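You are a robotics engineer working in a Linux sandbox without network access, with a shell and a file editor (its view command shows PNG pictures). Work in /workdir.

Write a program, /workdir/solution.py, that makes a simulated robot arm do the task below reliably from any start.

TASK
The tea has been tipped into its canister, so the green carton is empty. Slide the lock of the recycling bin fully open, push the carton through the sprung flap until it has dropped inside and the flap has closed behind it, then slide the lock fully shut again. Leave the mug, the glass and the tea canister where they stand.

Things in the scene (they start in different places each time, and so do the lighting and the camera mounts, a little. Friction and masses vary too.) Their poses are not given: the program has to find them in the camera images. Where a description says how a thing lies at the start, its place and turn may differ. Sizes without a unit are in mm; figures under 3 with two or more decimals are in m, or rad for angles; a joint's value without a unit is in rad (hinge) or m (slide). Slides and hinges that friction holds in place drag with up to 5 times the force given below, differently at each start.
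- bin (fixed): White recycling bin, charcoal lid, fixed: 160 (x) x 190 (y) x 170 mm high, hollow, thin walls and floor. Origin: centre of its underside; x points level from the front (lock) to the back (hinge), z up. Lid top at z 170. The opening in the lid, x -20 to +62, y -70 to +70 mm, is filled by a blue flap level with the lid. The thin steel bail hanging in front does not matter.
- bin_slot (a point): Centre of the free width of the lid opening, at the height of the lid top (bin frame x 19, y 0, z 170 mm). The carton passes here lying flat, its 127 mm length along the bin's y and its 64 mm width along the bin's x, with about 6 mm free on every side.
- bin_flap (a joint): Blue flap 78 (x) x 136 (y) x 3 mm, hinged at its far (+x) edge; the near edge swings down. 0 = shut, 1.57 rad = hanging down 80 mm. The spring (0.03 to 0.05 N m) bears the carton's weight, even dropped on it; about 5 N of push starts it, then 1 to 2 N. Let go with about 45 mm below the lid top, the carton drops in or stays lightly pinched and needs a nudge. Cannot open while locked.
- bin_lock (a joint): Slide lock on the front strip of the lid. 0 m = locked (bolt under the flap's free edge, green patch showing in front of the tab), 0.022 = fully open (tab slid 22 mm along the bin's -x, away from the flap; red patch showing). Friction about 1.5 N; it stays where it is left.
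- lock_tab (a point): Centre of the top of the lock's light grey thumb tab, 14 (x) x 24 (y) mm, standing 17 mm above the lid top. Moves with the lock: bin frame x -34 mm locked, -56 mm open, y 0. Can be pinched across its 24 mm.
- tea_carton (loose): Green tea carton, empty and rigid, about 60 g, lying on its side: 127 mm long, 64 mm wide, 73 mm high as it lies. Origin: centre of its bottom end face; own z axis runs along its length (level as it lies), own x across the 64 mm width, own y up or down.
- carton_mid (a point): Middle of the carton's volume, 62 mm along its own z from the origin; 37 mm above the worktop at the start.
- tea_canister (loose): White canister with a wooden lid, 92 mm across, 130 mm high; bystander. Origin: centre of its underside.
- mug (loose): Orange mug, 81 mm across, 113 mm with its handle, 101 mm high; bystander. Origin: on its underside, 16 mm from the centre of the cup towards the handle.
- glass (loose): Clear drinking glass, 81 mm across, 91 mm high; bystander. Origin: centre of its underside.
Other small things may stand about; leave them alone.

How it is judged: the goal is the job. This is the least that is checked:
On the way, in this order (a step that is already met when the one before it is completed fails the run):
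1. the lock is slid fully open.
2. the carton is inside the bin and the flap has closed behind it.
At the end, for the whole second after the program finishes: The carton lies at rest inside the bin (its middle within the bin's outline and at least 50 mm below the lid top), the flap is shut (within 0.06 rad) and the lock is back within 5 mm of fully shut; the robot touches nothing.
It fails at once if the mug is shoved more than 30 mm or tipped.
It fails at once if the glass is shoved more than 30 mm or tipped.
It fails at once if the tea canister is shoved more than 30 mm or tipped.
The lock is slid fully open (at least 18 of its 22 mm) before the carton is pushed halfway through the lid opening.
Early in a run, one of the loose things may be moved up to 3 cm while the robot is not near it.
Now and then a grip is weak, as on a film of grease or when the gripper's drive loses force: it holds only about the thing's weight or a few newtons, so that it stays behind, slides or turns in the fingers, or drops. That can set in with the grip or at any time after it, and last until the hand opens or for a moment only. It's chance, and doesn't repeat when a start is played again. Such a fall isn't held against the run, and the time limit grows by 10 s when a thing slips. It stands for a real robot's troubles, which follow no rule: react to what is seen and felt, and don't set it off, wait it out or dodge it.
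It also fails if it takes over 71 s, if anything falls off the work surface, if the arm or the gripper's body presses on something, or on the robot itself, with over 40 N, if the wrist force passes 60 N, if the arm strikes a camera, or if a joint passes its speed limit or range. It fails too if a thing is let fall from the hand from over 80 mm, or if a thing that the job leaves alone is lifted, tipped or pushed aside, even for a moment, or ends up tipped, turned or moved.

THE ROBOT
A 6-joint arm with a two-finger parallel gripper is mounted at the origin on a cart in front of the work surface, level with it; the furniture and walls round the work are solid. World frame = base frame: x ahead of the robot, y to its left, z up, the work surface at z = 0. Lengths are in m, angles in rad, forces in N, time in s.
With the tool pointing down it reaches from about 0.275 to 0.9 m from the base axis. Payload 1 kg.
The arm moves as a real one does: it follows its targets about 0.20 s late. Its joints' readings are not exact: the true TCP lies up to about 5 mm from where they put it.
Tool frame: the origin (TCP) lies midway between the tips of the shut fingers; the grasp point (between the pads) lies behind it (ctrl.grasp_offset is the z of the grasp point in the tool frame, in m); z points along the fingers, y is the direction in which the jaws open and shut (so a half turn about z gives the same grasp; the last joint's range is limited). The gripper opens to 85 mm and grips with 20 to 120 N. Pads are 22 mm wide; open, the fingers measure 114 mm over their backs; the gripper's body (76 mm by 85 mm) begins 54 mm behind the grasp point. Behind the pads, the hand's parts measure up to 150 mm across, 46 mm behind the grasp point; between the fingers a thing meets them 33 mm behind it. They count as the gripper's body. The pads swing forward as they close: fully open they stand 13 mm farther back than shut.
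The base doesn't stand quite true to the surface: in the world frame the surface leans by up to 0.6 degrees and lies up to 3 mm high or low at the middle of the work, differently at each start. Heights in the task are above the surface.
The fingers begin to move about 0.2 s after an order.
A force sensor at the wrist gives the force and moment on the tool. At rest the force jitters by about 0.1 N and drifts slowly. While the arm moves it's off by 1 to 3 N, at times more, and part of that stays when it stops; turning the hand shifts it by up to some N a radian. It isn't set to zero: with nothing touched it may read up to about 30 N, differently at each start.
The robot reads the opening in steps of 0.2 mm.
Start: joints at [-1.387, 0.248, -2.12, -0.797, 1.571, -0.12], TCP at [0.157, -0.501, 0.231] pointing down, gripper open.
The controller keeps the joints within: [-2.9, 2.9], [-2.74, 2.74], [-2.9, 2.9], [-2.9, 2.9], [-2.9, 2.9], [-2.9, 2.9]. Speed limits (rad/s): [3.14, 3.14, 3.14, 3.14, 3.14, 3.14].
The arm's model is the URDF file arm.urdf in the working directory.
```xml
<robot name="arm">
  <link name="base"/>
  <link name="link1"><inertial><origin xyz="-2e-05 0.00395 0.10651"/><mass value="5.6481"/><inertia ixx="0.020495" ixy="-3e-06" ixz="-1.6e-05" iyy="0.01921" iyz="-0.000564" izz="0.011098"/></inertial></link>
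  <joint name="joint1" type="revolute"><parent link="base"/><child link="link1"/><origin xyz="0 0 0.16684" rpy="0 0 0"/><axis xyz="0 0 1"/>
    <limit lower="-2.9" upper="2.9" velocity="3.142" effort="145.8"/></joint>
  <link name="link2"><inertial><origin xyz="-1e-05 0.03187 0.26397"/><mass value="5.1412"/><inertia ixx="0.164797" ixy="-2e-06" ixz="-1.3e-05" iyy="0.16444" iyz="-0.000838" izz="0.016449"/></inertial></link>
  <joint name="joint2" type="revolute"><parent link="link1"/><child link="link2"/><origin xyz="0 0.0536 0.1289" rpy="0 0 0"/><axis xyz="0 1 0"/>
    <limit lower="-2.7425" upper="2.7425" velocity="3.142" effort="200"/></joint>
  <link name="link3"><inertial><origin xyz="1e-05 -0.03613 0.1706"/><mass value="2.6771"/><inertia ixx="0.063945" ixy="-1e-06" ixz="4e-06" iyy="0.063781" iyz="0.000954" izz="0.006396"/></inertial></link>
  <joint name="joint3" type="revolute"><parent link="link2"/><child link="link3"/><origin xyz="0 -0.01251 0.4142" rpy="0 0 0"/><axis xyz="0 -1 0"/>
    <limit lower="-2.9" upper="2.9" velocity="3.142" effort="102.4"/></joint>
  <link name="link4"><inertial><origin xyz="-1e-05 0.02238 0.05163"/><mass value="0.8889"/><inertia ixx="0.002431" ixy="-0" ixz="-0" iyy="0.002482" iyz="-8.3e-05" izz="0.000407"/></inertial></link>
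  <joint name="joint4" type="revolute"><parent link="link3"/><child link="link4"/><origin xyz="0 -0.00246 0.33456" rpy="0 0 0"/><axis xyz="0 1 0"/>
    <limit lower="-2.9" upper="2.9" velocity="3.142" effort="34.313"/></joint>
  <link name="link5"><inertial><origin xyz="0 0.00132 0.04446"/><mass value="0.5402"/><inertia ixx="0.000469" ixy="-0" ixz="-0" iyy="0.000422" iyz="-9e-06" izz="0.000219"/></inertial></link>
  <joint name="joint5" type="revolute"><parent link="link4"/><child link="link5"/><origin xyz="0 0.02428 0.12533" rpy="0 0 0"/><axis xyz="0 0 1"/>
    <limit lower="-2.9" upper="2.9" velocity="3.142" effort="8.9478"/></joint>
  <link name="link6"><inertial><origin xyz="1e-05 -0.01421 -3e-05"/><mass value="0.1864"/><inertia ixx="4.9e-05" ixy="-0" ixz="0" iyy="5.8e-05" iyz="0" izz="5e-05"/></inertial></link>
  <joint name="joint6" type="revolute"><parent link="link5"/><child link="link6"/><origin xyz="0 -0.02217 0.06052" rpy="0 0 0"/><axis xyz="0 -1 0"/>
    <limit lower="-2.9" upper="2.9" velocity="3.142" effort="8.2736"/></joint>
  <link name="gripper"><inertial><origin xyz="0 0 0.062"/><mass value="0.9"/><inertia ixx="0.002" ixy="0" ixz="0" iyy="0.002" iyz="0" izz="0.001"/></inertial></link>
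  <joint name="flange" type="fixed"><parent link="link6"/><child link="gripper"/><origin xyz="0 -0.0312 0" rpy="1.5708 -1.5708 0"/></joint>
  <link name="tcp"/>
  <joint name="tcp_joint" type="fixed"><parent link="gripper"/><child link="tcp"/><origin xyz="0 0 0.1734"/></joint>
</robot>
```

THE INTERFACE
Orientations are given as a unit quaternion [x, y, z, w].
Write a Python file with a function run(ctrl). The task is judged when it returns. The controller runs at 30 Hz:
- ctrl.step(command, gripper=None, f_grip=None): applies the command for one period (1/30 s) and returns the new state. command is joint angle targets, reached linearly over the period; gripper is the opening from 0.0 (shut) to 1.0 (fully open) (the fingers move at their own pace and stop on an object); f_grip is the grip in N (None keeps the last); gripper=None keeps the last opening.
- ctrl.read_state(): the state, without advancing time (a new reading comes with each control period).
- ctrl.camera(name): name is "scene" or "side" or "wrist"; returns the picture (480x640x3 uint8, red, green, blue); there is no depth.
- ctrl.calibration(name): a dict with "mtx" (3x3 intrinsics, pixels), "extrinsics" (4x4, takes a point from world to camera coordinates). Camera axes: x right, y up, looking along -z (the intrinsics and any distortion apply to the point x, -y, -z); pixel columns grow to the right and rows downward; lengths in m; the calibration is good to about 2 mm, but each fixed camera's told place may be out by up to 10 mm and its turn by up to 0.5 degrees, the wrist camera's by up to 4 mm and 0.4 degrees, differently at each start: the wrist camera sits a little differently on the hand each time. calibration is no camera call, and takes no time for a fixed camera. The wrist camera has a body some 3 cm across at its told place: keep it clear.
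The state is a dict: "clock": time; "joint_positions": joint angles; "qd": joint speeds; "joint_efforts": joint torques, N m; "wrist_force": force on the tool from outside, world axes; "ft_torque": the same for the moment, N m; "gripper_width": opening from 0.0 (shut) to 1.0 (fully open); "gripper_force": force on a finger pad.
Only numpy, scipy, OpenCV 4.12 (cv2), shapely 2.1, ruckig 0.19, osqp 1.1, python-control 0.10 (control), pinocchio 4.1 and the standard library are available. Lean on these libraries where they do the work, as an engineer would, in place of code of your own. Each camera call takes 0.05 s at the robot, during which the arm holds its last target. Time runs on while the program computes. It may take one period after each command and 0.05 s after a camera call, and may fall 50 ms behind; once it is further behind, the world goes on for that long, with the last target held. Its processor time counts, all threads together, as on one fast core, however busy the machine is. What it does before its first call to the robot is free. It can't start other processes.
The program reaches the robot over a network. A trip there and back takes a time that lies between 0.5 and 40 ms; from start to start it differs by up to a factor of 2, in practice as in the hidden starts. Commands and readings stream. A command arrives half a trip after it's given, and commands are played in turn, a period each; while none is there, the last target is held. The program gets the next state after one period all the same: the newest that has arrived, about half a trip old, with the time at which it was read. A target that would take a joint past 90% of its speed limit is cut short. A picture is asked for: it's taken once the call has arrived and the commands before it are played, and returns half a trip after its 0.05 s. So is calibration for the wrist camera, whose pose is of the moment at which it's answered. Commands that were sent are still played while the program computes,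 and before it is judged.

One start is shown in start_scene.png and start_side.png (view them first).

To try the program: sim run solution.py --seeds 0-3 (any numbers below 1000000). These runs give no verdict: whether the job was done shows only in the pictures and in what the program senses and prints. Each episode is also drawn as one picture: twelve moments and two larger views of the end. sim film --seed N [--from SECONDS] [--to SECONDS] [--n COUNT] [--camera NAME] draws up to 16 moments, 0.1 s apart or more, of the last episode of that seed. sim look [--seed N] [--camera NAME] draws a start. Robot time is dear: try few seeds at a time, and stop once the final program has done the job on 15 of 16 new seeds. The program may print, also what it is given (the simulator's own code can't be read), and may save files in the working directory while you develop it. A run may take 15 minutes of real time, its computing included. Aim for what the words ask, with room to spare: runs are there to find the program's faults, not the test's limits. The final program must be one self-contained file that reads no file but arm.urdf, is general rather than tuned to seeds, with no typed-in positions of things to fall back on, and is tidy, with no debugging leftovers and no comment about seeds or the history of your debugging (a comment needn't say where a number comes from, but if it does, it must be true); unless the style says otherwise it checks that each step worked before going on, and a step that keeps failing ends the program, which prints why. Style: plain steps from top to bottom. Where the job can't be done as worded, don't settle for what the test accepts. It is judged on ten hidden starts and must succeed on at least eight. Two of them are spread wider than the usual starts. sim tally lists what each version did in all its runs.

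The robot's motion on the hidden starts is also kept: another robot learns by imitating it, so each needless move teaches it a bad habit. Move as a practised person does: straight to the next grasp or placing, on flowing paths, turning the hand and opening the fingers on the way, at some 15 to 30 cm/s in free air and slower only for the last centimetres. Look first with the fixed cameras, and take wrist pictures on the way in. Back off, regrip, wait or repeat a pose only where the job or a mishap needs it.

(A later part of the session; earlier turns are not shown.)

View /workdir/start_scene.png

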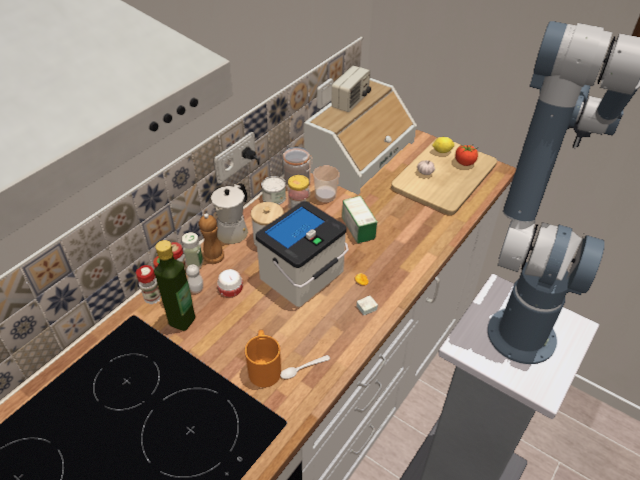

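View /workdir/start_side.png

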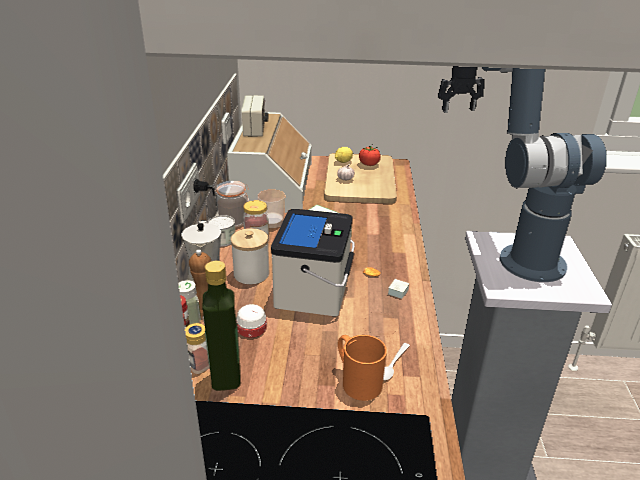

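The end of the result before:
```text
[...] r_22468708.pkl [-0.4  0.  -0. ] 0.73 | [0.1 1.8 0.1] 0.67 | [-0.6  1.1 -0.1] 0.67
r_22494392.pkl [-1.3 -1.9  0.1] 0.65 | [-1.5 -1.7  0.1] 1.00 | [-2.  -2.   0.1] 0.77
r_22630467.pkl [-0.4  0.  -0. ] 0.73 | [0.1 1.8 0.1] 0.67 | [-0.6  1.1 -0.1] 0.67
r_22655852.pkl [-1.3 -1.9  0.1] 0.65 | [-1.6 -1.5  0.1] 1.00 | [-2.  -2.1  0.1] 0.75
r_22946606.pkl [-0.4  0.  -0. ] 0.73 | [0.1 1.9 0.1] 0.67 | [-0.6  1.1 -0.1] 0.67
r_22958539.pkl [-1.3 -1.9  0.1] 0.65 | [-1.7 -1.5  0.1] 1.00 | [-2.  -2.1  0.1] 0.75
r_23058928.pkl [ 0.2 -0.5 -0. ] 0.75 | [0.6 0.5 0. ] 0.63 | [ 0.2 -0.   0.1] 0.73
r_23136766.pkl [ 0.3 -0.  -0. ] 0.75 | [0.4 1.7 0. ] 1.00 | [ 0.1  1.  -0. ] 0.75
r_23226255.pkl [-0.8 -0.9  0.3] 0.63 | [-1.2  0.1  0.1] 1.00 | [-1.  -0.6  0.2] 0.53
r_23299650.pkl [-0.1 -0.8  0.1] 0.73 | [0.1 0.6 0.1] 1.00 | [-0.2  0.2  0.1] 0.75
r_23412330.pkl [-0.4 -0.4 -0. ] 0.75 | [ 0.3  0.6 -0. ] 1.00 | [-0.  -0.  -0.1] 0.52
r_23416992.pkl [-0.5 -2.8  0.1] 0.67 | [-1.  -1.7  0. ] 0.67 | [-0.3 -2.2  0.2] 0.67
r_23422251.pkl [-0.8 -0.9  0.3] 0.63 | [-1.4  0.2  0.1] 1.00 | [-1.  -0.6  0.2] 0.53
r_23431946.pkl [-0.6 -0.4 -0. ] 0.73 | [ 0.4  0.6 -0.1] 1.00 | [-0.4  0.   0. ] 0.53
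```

```bash
cd /workdir && sim run solution.py --seeds 2000-2007
```

```text
seed 2000: ran (16.65 s)
  peaks (forces smoothed over 0.04 s; joint_speed as a share of its limit): {'wrist_N': 21.27, 'joint_speed': 0.31}
  printed:
    Done: the carton is in the bin, and the bin is locked.
seed 2001: ran (19.67 s, 0.13 s of it while the program computed)
  peaks (forces smoothed over 0.04 s; joint_speed as a share of its limit): {'wrist_N': 16.84, 'joint_speed': 0.37}
  printed:
    Done: the carton is in the bin, and the bin is locked.
seed 2002: ran (17.44 s, 0.05 s of it while the program computed)
  peaks (forces smoothed over 0.04 s; joint_speed as a share of its limit): {'wrist_N': 20.09, 'joint_speed': 0.41}
  printed:
    Done: the carton is in the bin, and the bin is locked.
seed 2003: ran (17.37 s, 0.05 s of it while the program computed)
  peaks (forces smoothed over 0.04 s; joint_speed as a share of its limit): {'wrist_N': 15.39, 'joint_speed': 0.53}
  printed:
    Done: the carton is in the bin, and the bin is locked.
seed 2004: ran (17.06 s)
  peaks (forces smoothed over 0.04 s; joint_speed as a share of its limit): {'wrist_N': 21.8, 'joint_speed': 0.57}
  printed:
    Done: the carton is in the bin, and the bin is locked.
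seed 2005: ran (18.55 s)
  peaks (forces smoothed over 0.04 s; joint_speed as a share of its limit): {'wrist_N': 22.9, 'joint_speed': 0.31}
  printed:
    Done: the carton is in the bin, and the bin is locked.
seed 2006: ran (20.77 s, 0.12 s of it while the program computed)
  peaks (forces smoothed over 0.04 s; joint_speed as a share of its limit): {'wrist_N': 17.77, 'joint_speed': 0.56}
  printed:
    Done: the carton is in the bin, and the bin is locked.
seed 2007: ran (16.12 s)
  peaks (forces smoothed over 0.04 s; joint_speed as a share of its limit): {'wrist_N': 20.59, 'joint_speed': 0.34}
  printed:
    Done: the carton is in the bin, and the bin is locked.
seed 2000 drawn, picture: /workdir/pics/film_80_2000.png
seed 2001 drawn, picture: /workdir/pics/film_80_2001.png
seed 2002 drawn, picture: /workdir/pics/film_80_2002.png
seed 2003 drawn, picture: /workdir/pics/film_80_2003.png
seed 2004 drawn, picture: /workdir/pics/film_80_2004.png
seed 2005 drawn, picture: /workdir/pics/film_80_2005.png
seed 2006 drawn, picture: /workdir/pics/film_80_2006.png
seed 2007 drawn, picture: /workdir/pics/film_80_2007.png
8 run
```

```bash
cd /workdir && sim run solution.py --seeds 2008-2015; sim tally | tail -n 3
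```

View /workdir/pics/film_80_2006.png

View /workdir/pics/film_80_2001.png

```text
seed 2008: ran (17.49 s)
  peaks (forces smoothed over 0.04 s; joint_speed as a share of its limit): {'wrist_N': 20.08, 'joint_speed': 0.32}
  printed:
    Done: the carton is in the bin, and the bin is locked.
seed 2009: ran (20.66 s, 0.12 s of it while the program computed)
  peaks (forces smoothed over 0.04 s; joint_speed as a share of its limit): {'wrist_N': 25.21, 'joint_speed': 0.39}
  printed:
    Done: the carton is in the bin, and the bin is locked.
seed 2010: ran (17.47 s, 0.05 s of it while the program computed)
  peaks (forces smoothed over 0.04 s; joint_speed as a share of its limit): {'wrist_N': 22.26, 'joint_speed': 0.31}
  printed:
    Done: the carton is in the bin, and the bin is locked.
seed 2011: ran (33.88 s, 1.11 s of it while the program computed)
  peaks (forces smoothed over 0.04 s; joint_speed as a share of its limit): {'wrist_N': 26.04, 'joint_speed': 0.31}
  printed:
    Done: the carton is in the bin, and the bin is locked.
seed 2012: ran (17.29 s)
  peaks (forces smoothed over 0.04 s; joint_speed as a share of its limit): {'wrist_N': 33.13, 'joint_speed': 0.53}
  printed:
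    Done: the carton is in the bin, and the bin is locked.
seed 2013: ran (17.52 s)
  peaks (forces smoothed over 0.04 s; joint_speed as a share of its limit): {'wrist_N': 20.73, 'joint_speed': 0.22}
  printed:
    Done: the carton is in the bin, and the bin is locked.
seed 2014: ran (19.44 s, 0.05 s of it while the program computed)
  peaks (forces smoothed over 0.04 s; joint_speed as a share of its limit): {'wrist_N': 20.03, 'joint_speed': 0.5}
  printed:
    Done: the carton is in the bin, and the bin is locked.
seed 2015: ran (19.66 s)
  peaks (forces smoothed over 0.04 s; joint_speed as a share of its limit): {'wrist_N': 10.76, 'joint_speed': 0.39}
  printed:
    Done: the carton is in the bin, and the bin is locked.
seed 2008 drawn, picture: /workdir/pics/film_88_2008.png
seed 2009 drawn, picture: /workdir/pics/film_88_2009.png
seed 2010 drawn, picture: /workdir/pics/film_88_2010.png
seed 2011 drawn, picture: /workdir/pics/film_88_2011.png
seed 2012 drawn, picture: /workdir/pics/film_88_2012.png
seed 2013 drawn, picture: /workdir/pics/film_88_2013.png
seed 2014 drawn, picture: /workdir/pics/film_88_2014.png
seed 2015 drawn, picture: /workdir/pics/film_88_2015.png
8 run
version 36, dev/try.py: 1 runs, on seeds 72; peak wrist force 19 N, highest fall 81 mm, largest shift of a thing to be left alone 0 mm
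version 37, dev/try.py: 4 runs, on seeds 43,73,77,79; peak wrist force 25 N, highest fall 51 mm, largest shift of a thing to be left alone 0 mm
version 38, solution.py as it stands: 16 runs, on seeds 2000-2015; peak wrist force 33 N, highest fall 46 mm, largest shift of a thing to be left alone 17 mm
```

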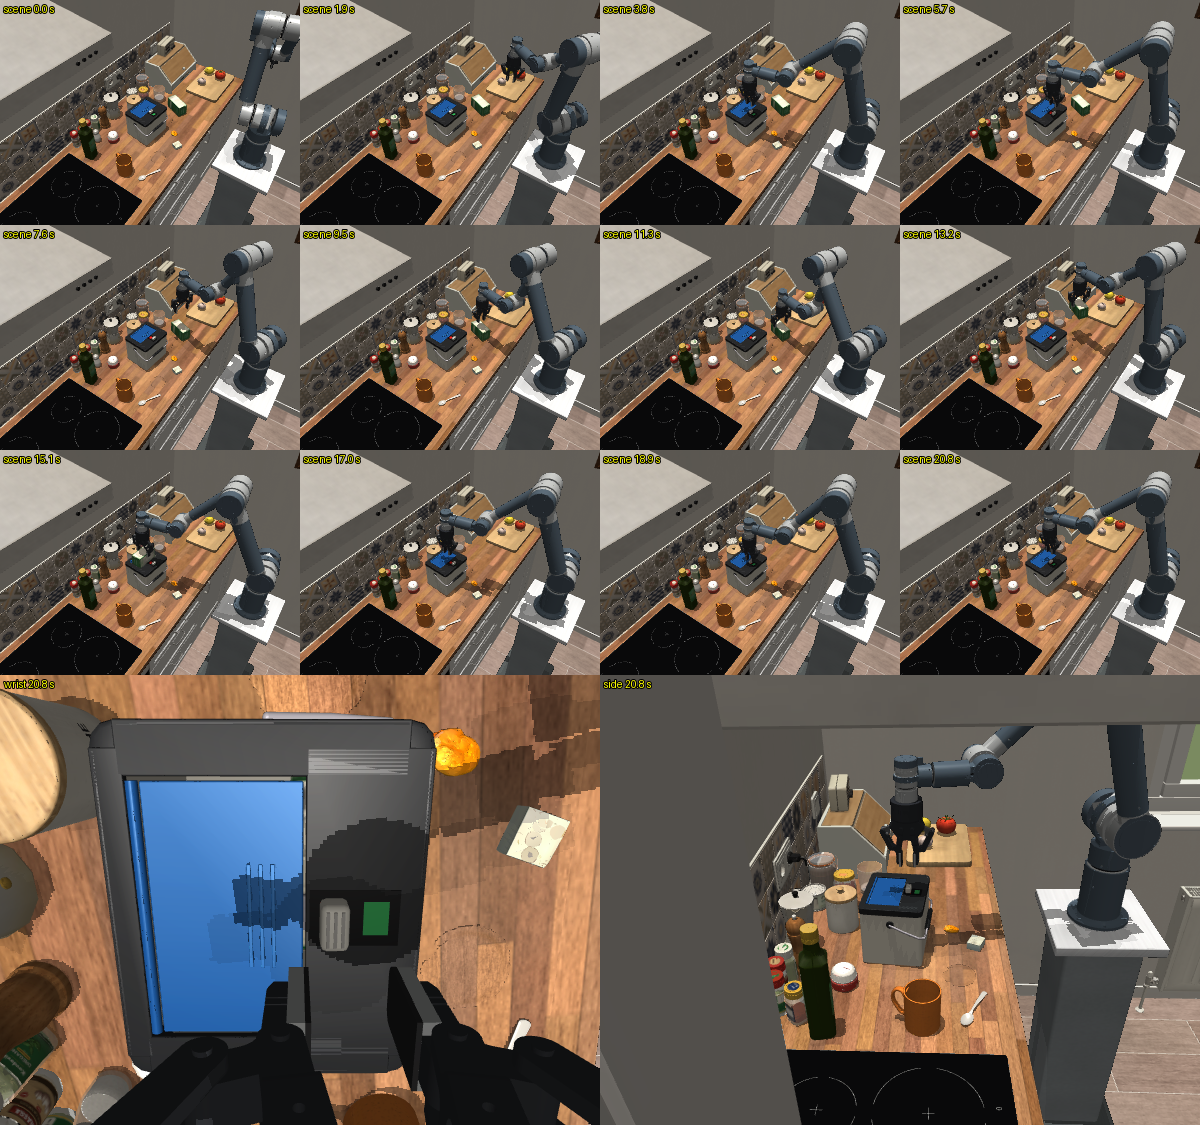

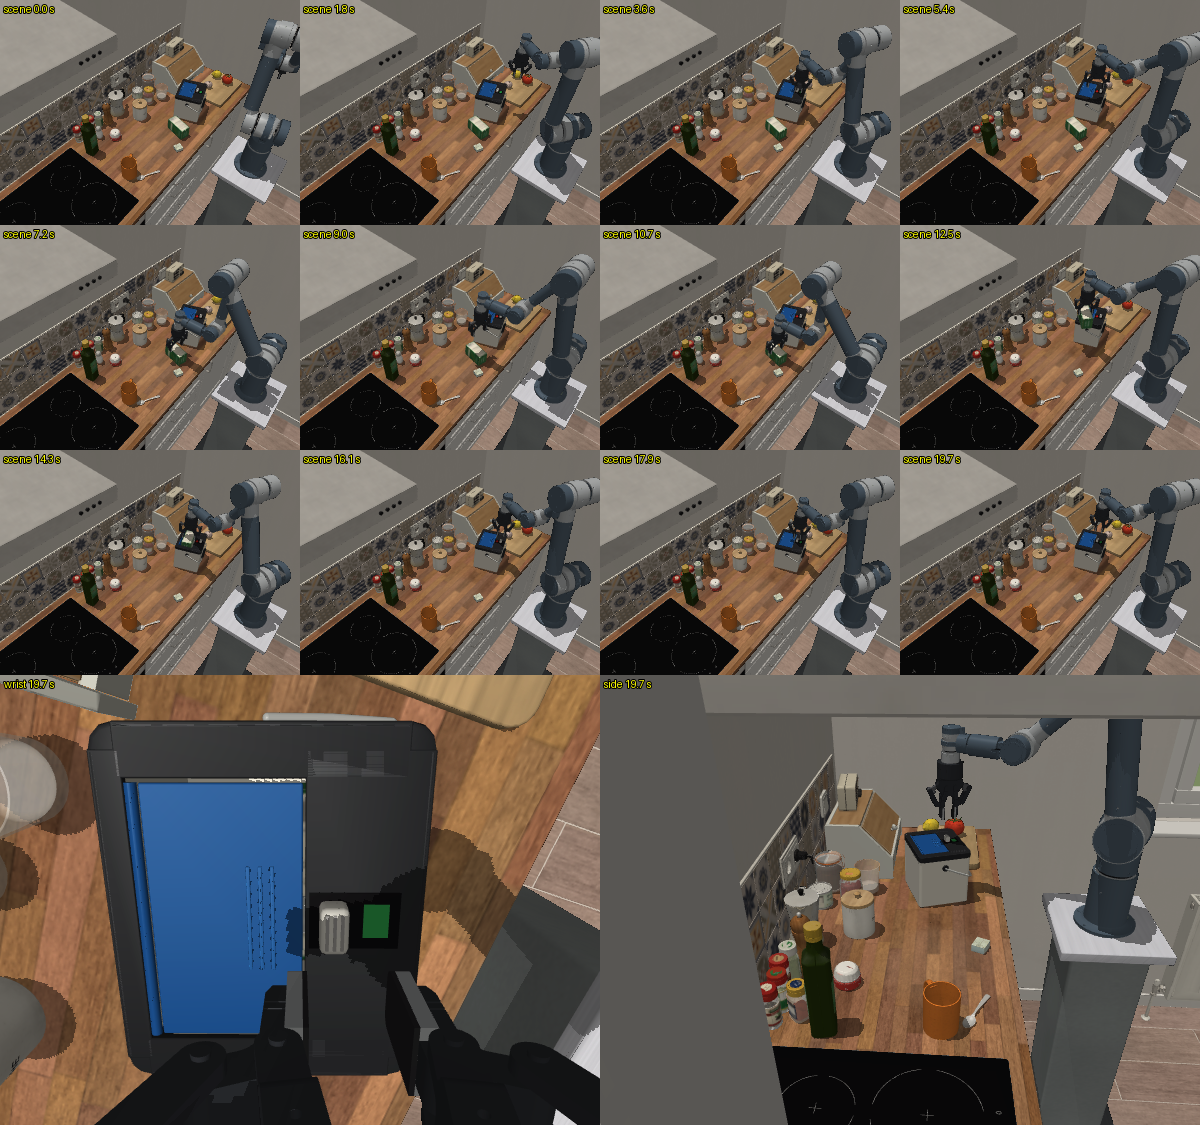

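View /workdir/pics/film_88_2011.png

```bash
cd /workdir && sim tally --help 2>&1 | head -20; sim tally | grep -v "alone 0 mm"; sim film --seed 2011 --from 6 --to 28 --n 16 --camera wrist
```

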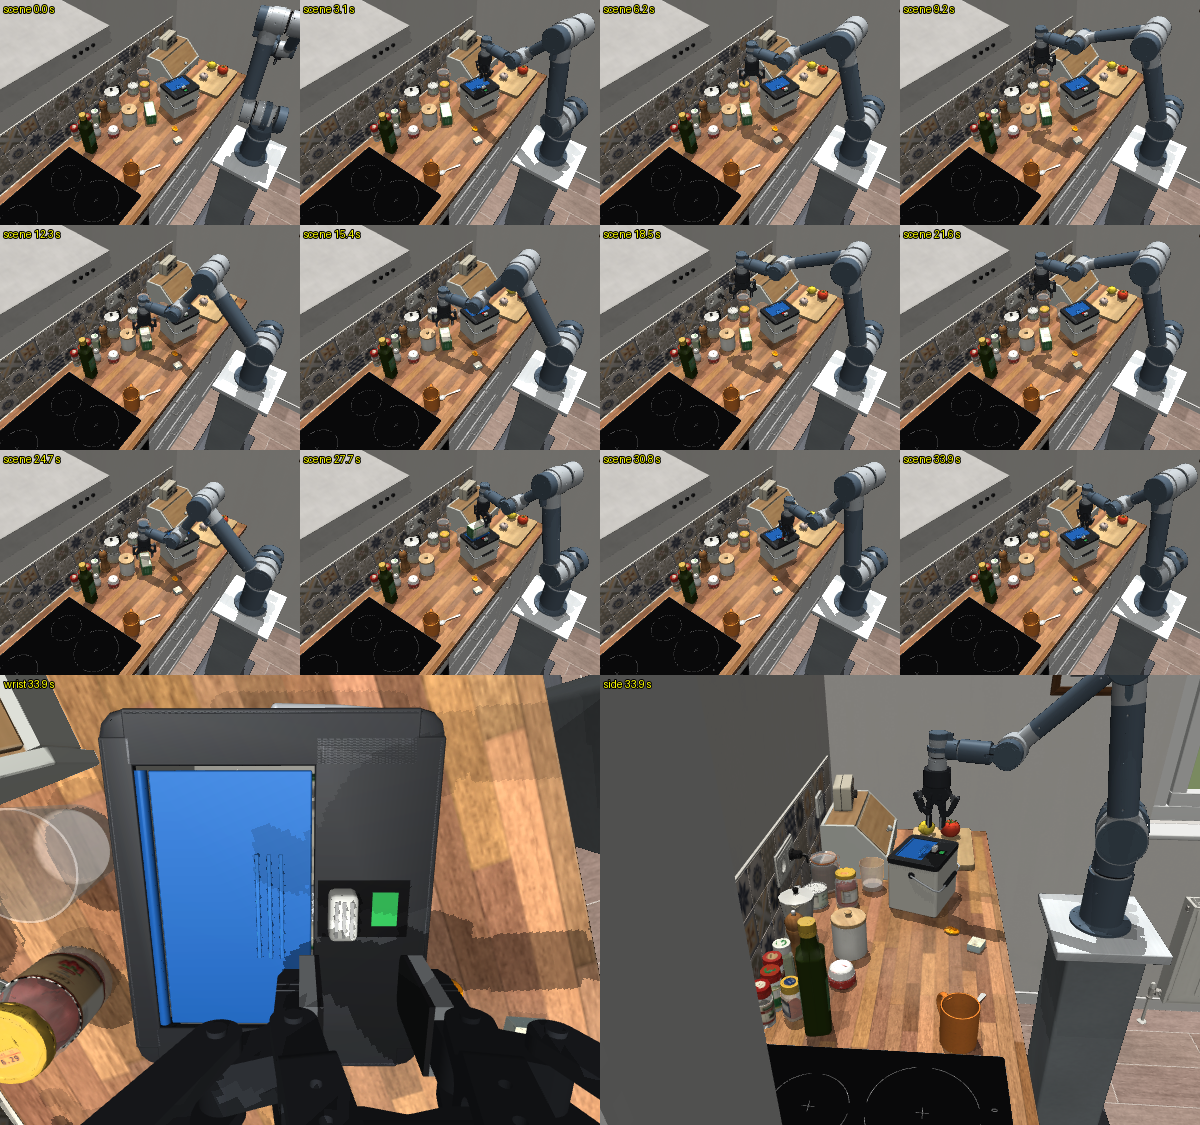

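```text
usage: sim tally [-h] [program]

positional arguments:
  program

options:
  -h, --help  show this help message and exit
versions 1-26: 47 runs
version 38, solution.py as it stands: 16 runs, on seeds 2000-2015; peak wrist force 33 N, highest fall 46 mm, largest shift of a thing to be left alone 17 mm
picture: /workdir/pics/part_8_2011.png
```

View /workdir/pics/part_8_2011.png

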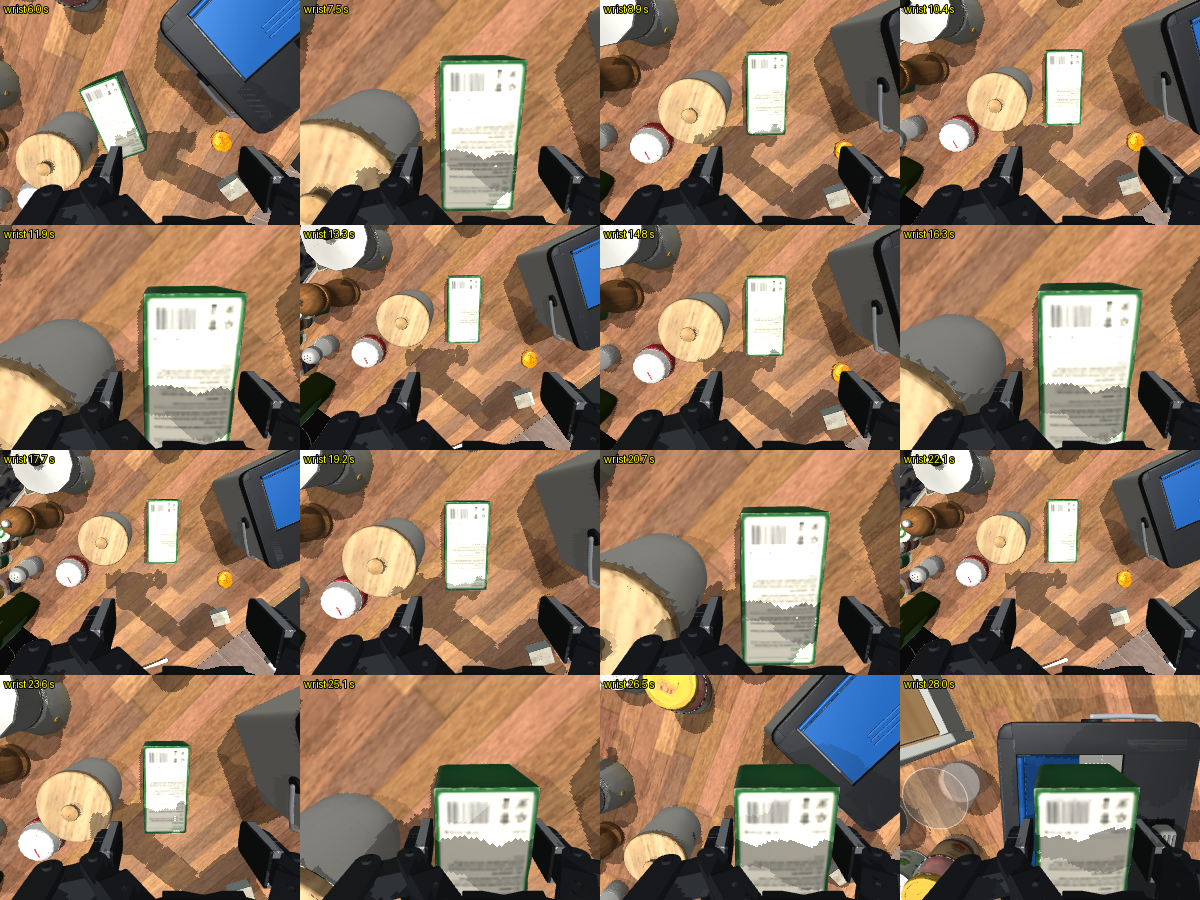

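```bash
cd /workdir && python3 - <<'E'
import cv2,glob,numpy as np
ends,diffs=[],[]
for s in range(2000,2016):
    im=cv2.imread(glob.glob(f'pics/film_*_{s}.png')[0])
    e=cv2.resize(im[675:,:600],(400,300),interpolation=cv2.INTER_AREA);cv2.putText(e,str(s),(150,24),0,.8,(255,0,255),2);ends.append(e)
    a,b=im[:225,:300],im[450:675,900:]
    d=np.abs(a.astype(int)-b).max(2)
    o=(a*.5).astype(np.uint8);o[d>28]=(0,255,255)
    o=cv2.resize(o[50:195,60:250],None,fx=2.4,fy=2.4,interpolation=cv2.INTER_NEAREST);cv2.putText(o,str(s),(4,24),0,.8,(255,0,255),2);diffs.append(o)
for n,l in(('ends',ends),('diffs',diffs)): cv2.imwrite(f'pics/{n}.png',np.vstack([np.hstack(l[i:i+4]) for i in range(0,16,4)]))
E
for s in 2005 2009 2012 2014 2015; do sim film --seed $s --from 4 --to 19 --n 16 --camera wrist; done; awk 'length>120' solution.py; grep -n -i -e seed -e debug solution.py
```

View /workdir/pics/ends.png

View /workdir/pics/diffs.png

```text
picture: /workdir/pics/part_9_2005.png
picture: /workdir/pics/part_10_2009.png
picture: /workdir/pics/part_11_2012.png
picture: /workdir/pics/part_12_2014.png
picture: /workdir/pics/part_13_2015.png
```

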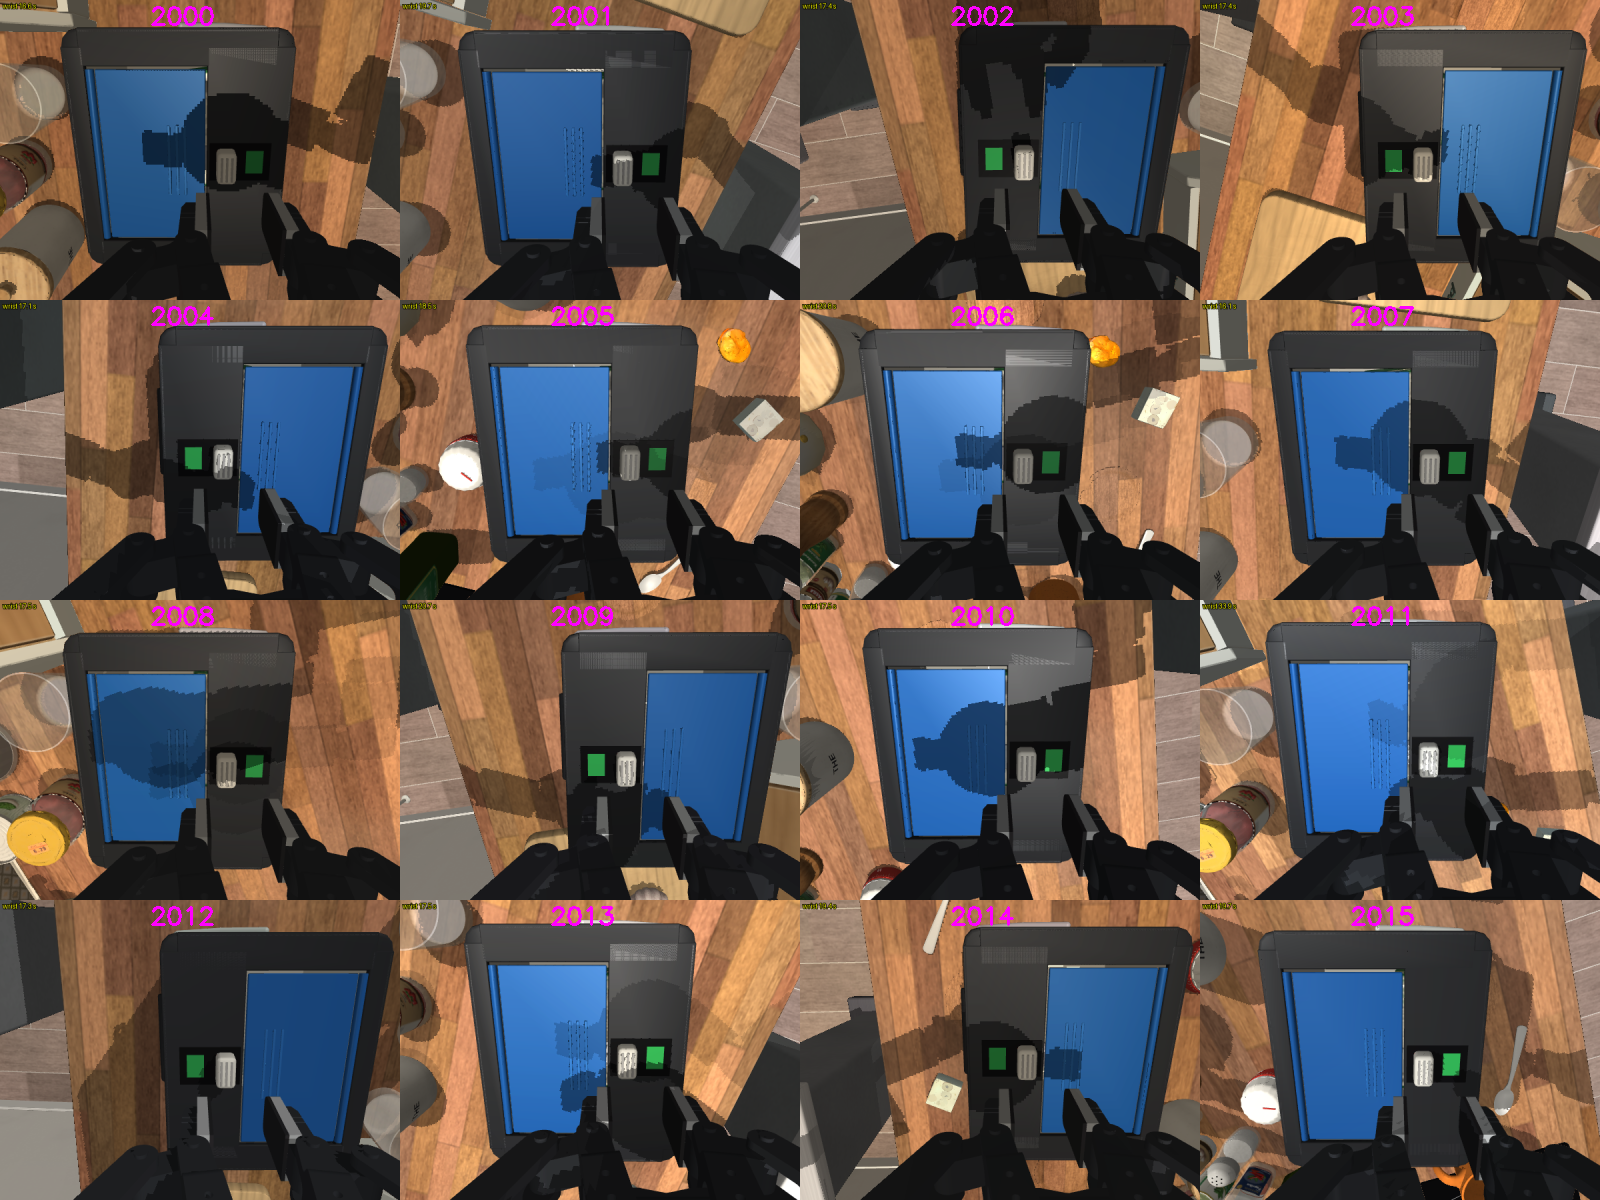

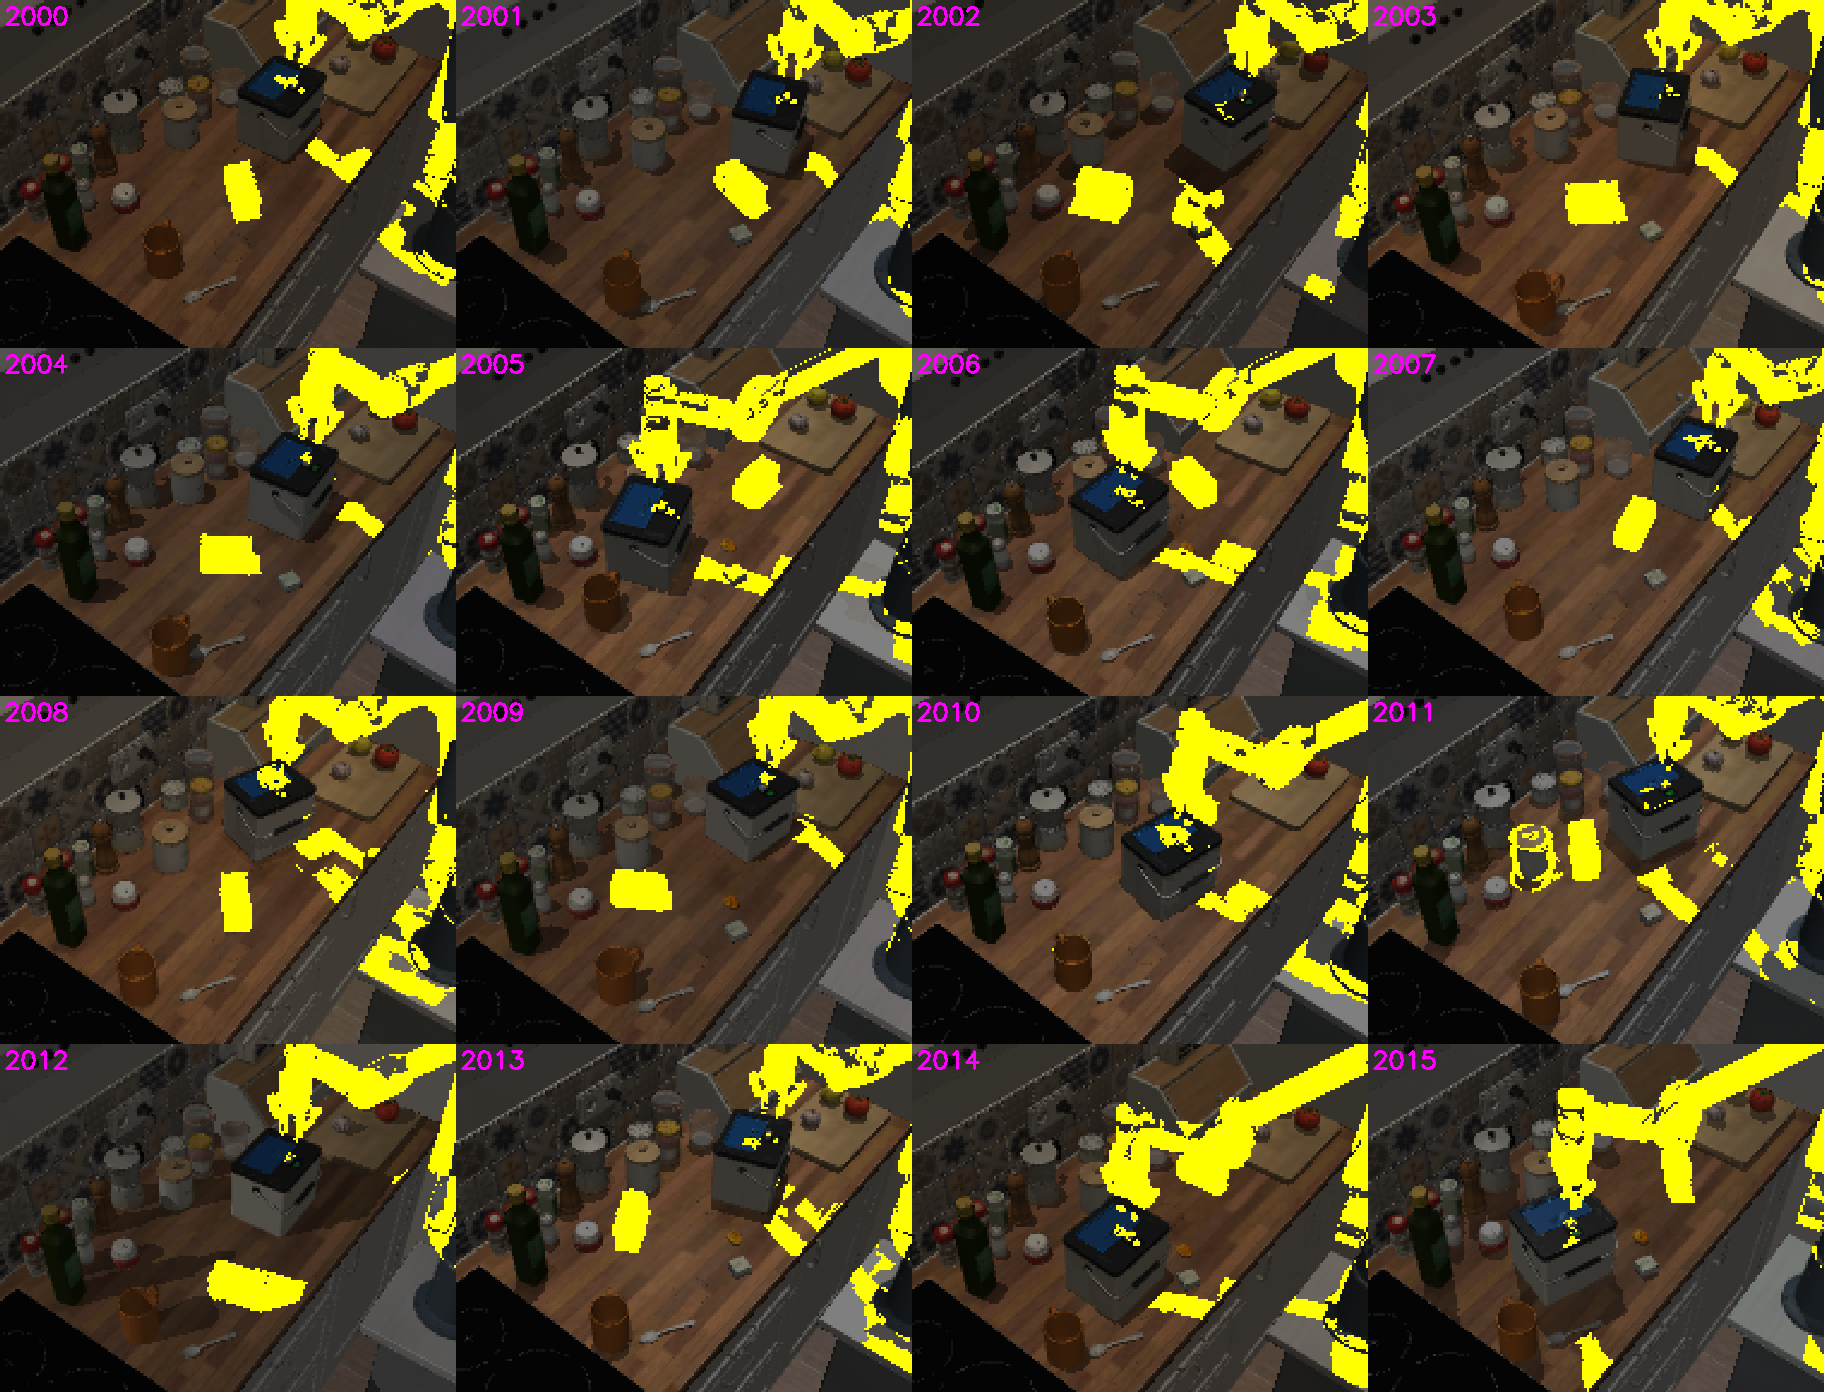

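View /workdir/pics/part_10_2009.png

View /workdir/pics/part_11_2012.png

View /workdir/pics/part_12_2014.png

View /workdir/pics/part_13_2015.png

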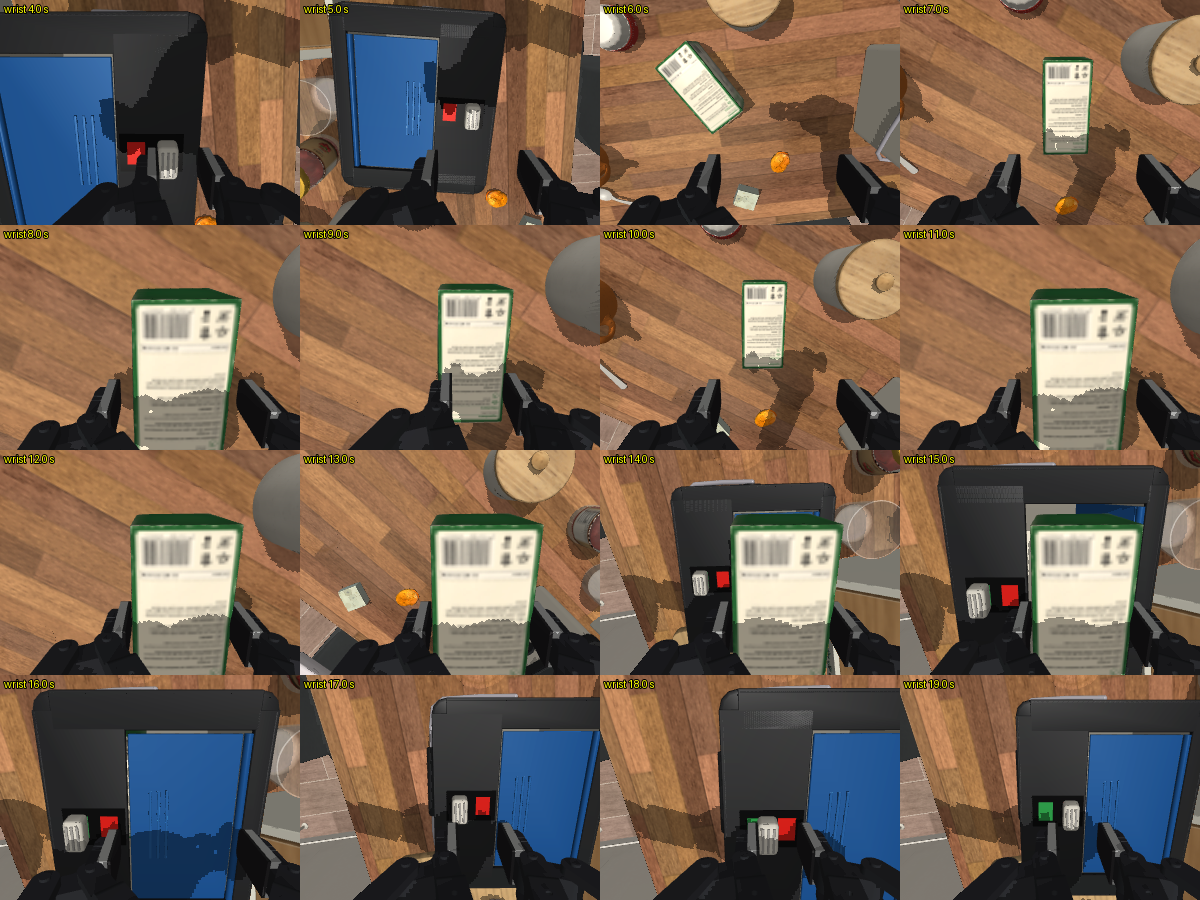

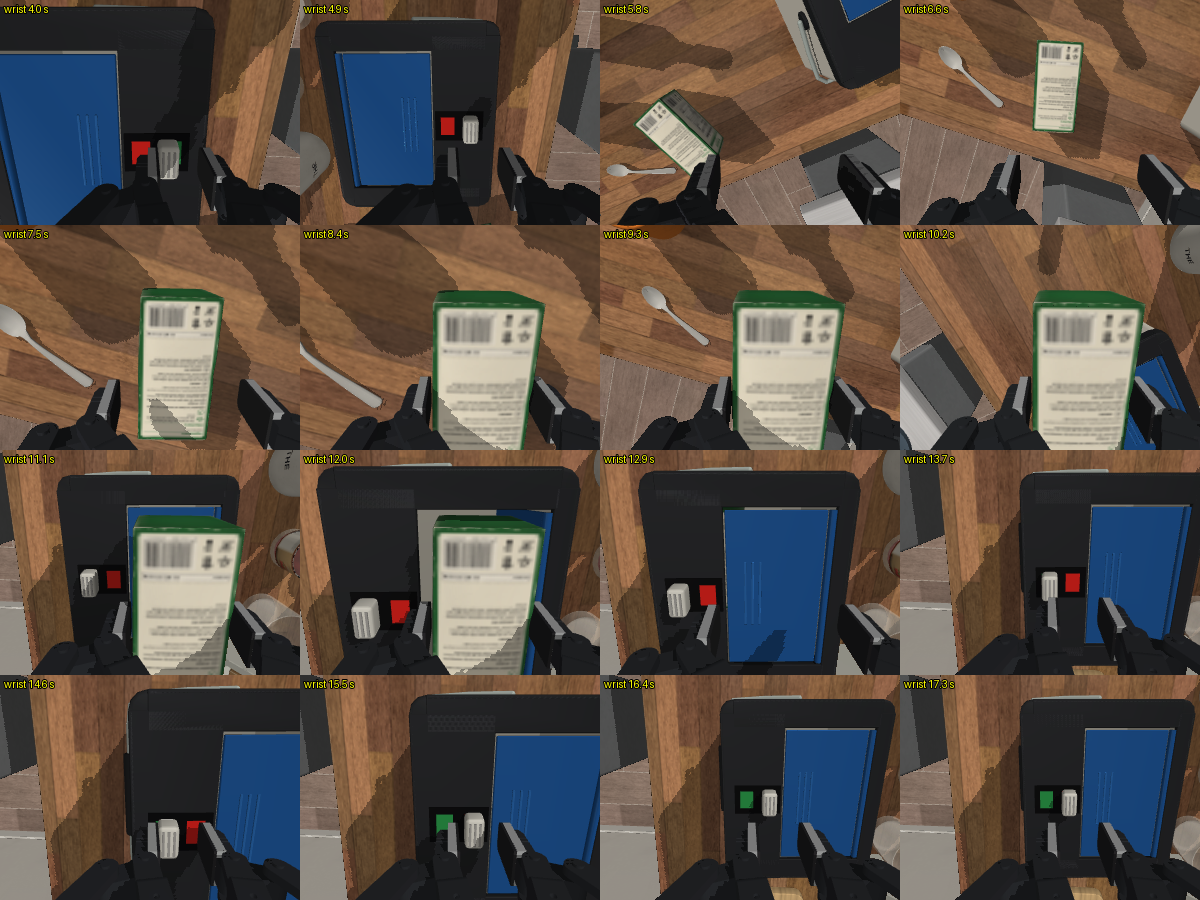

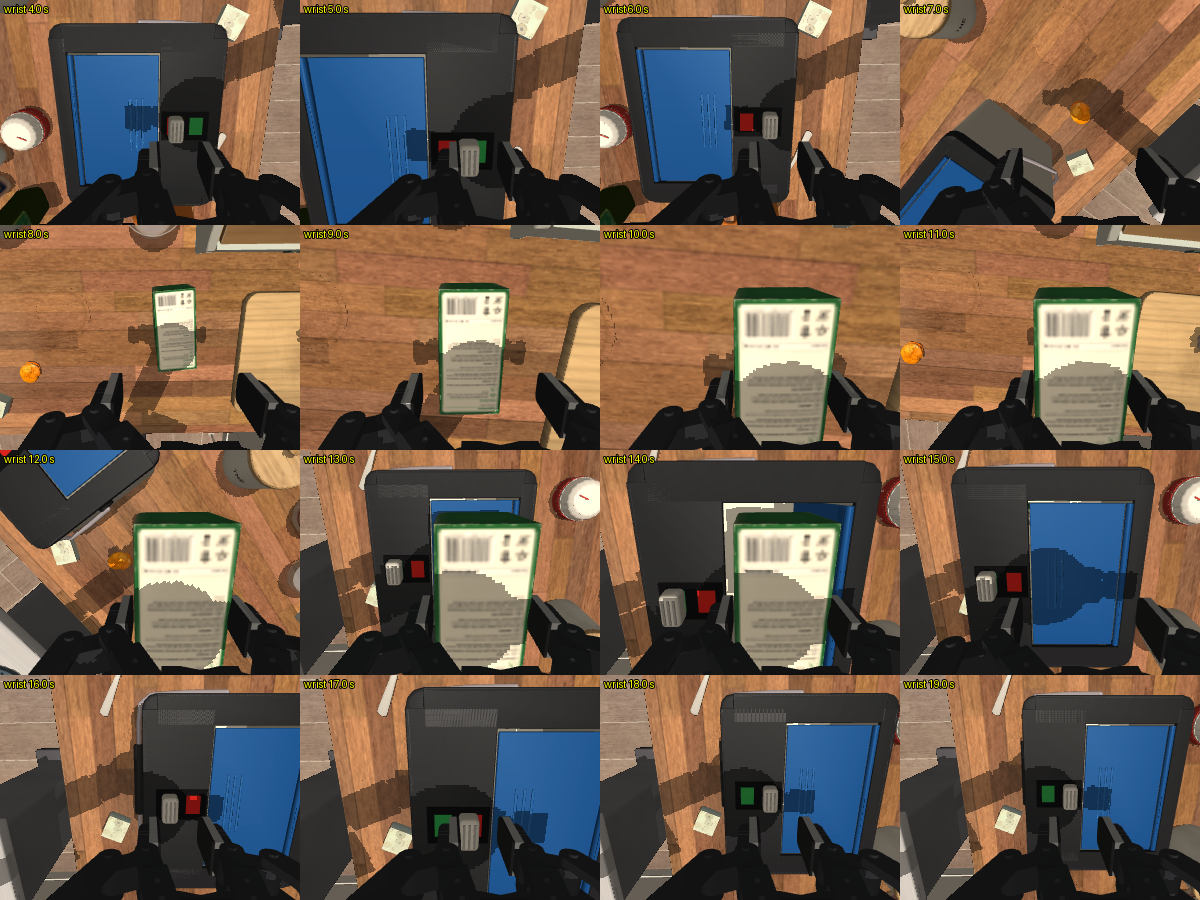

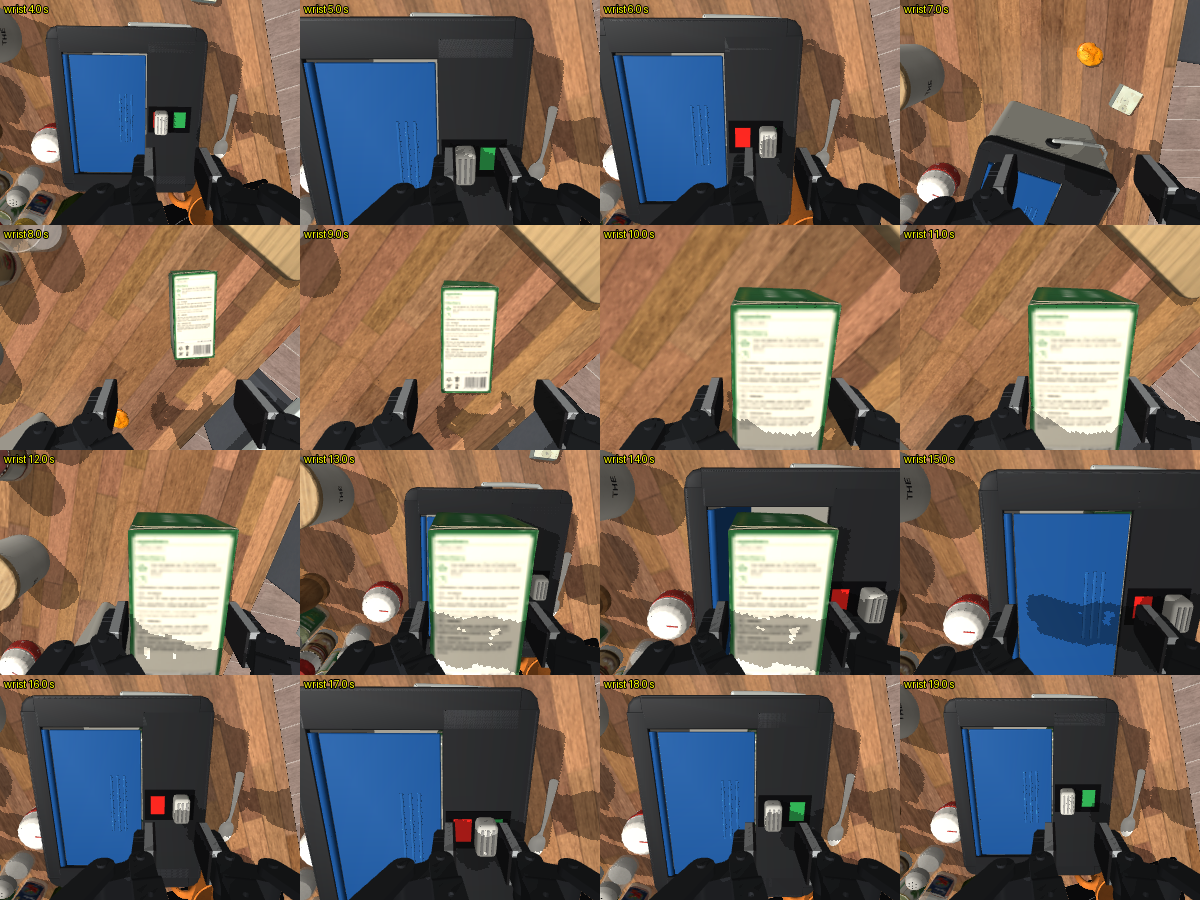

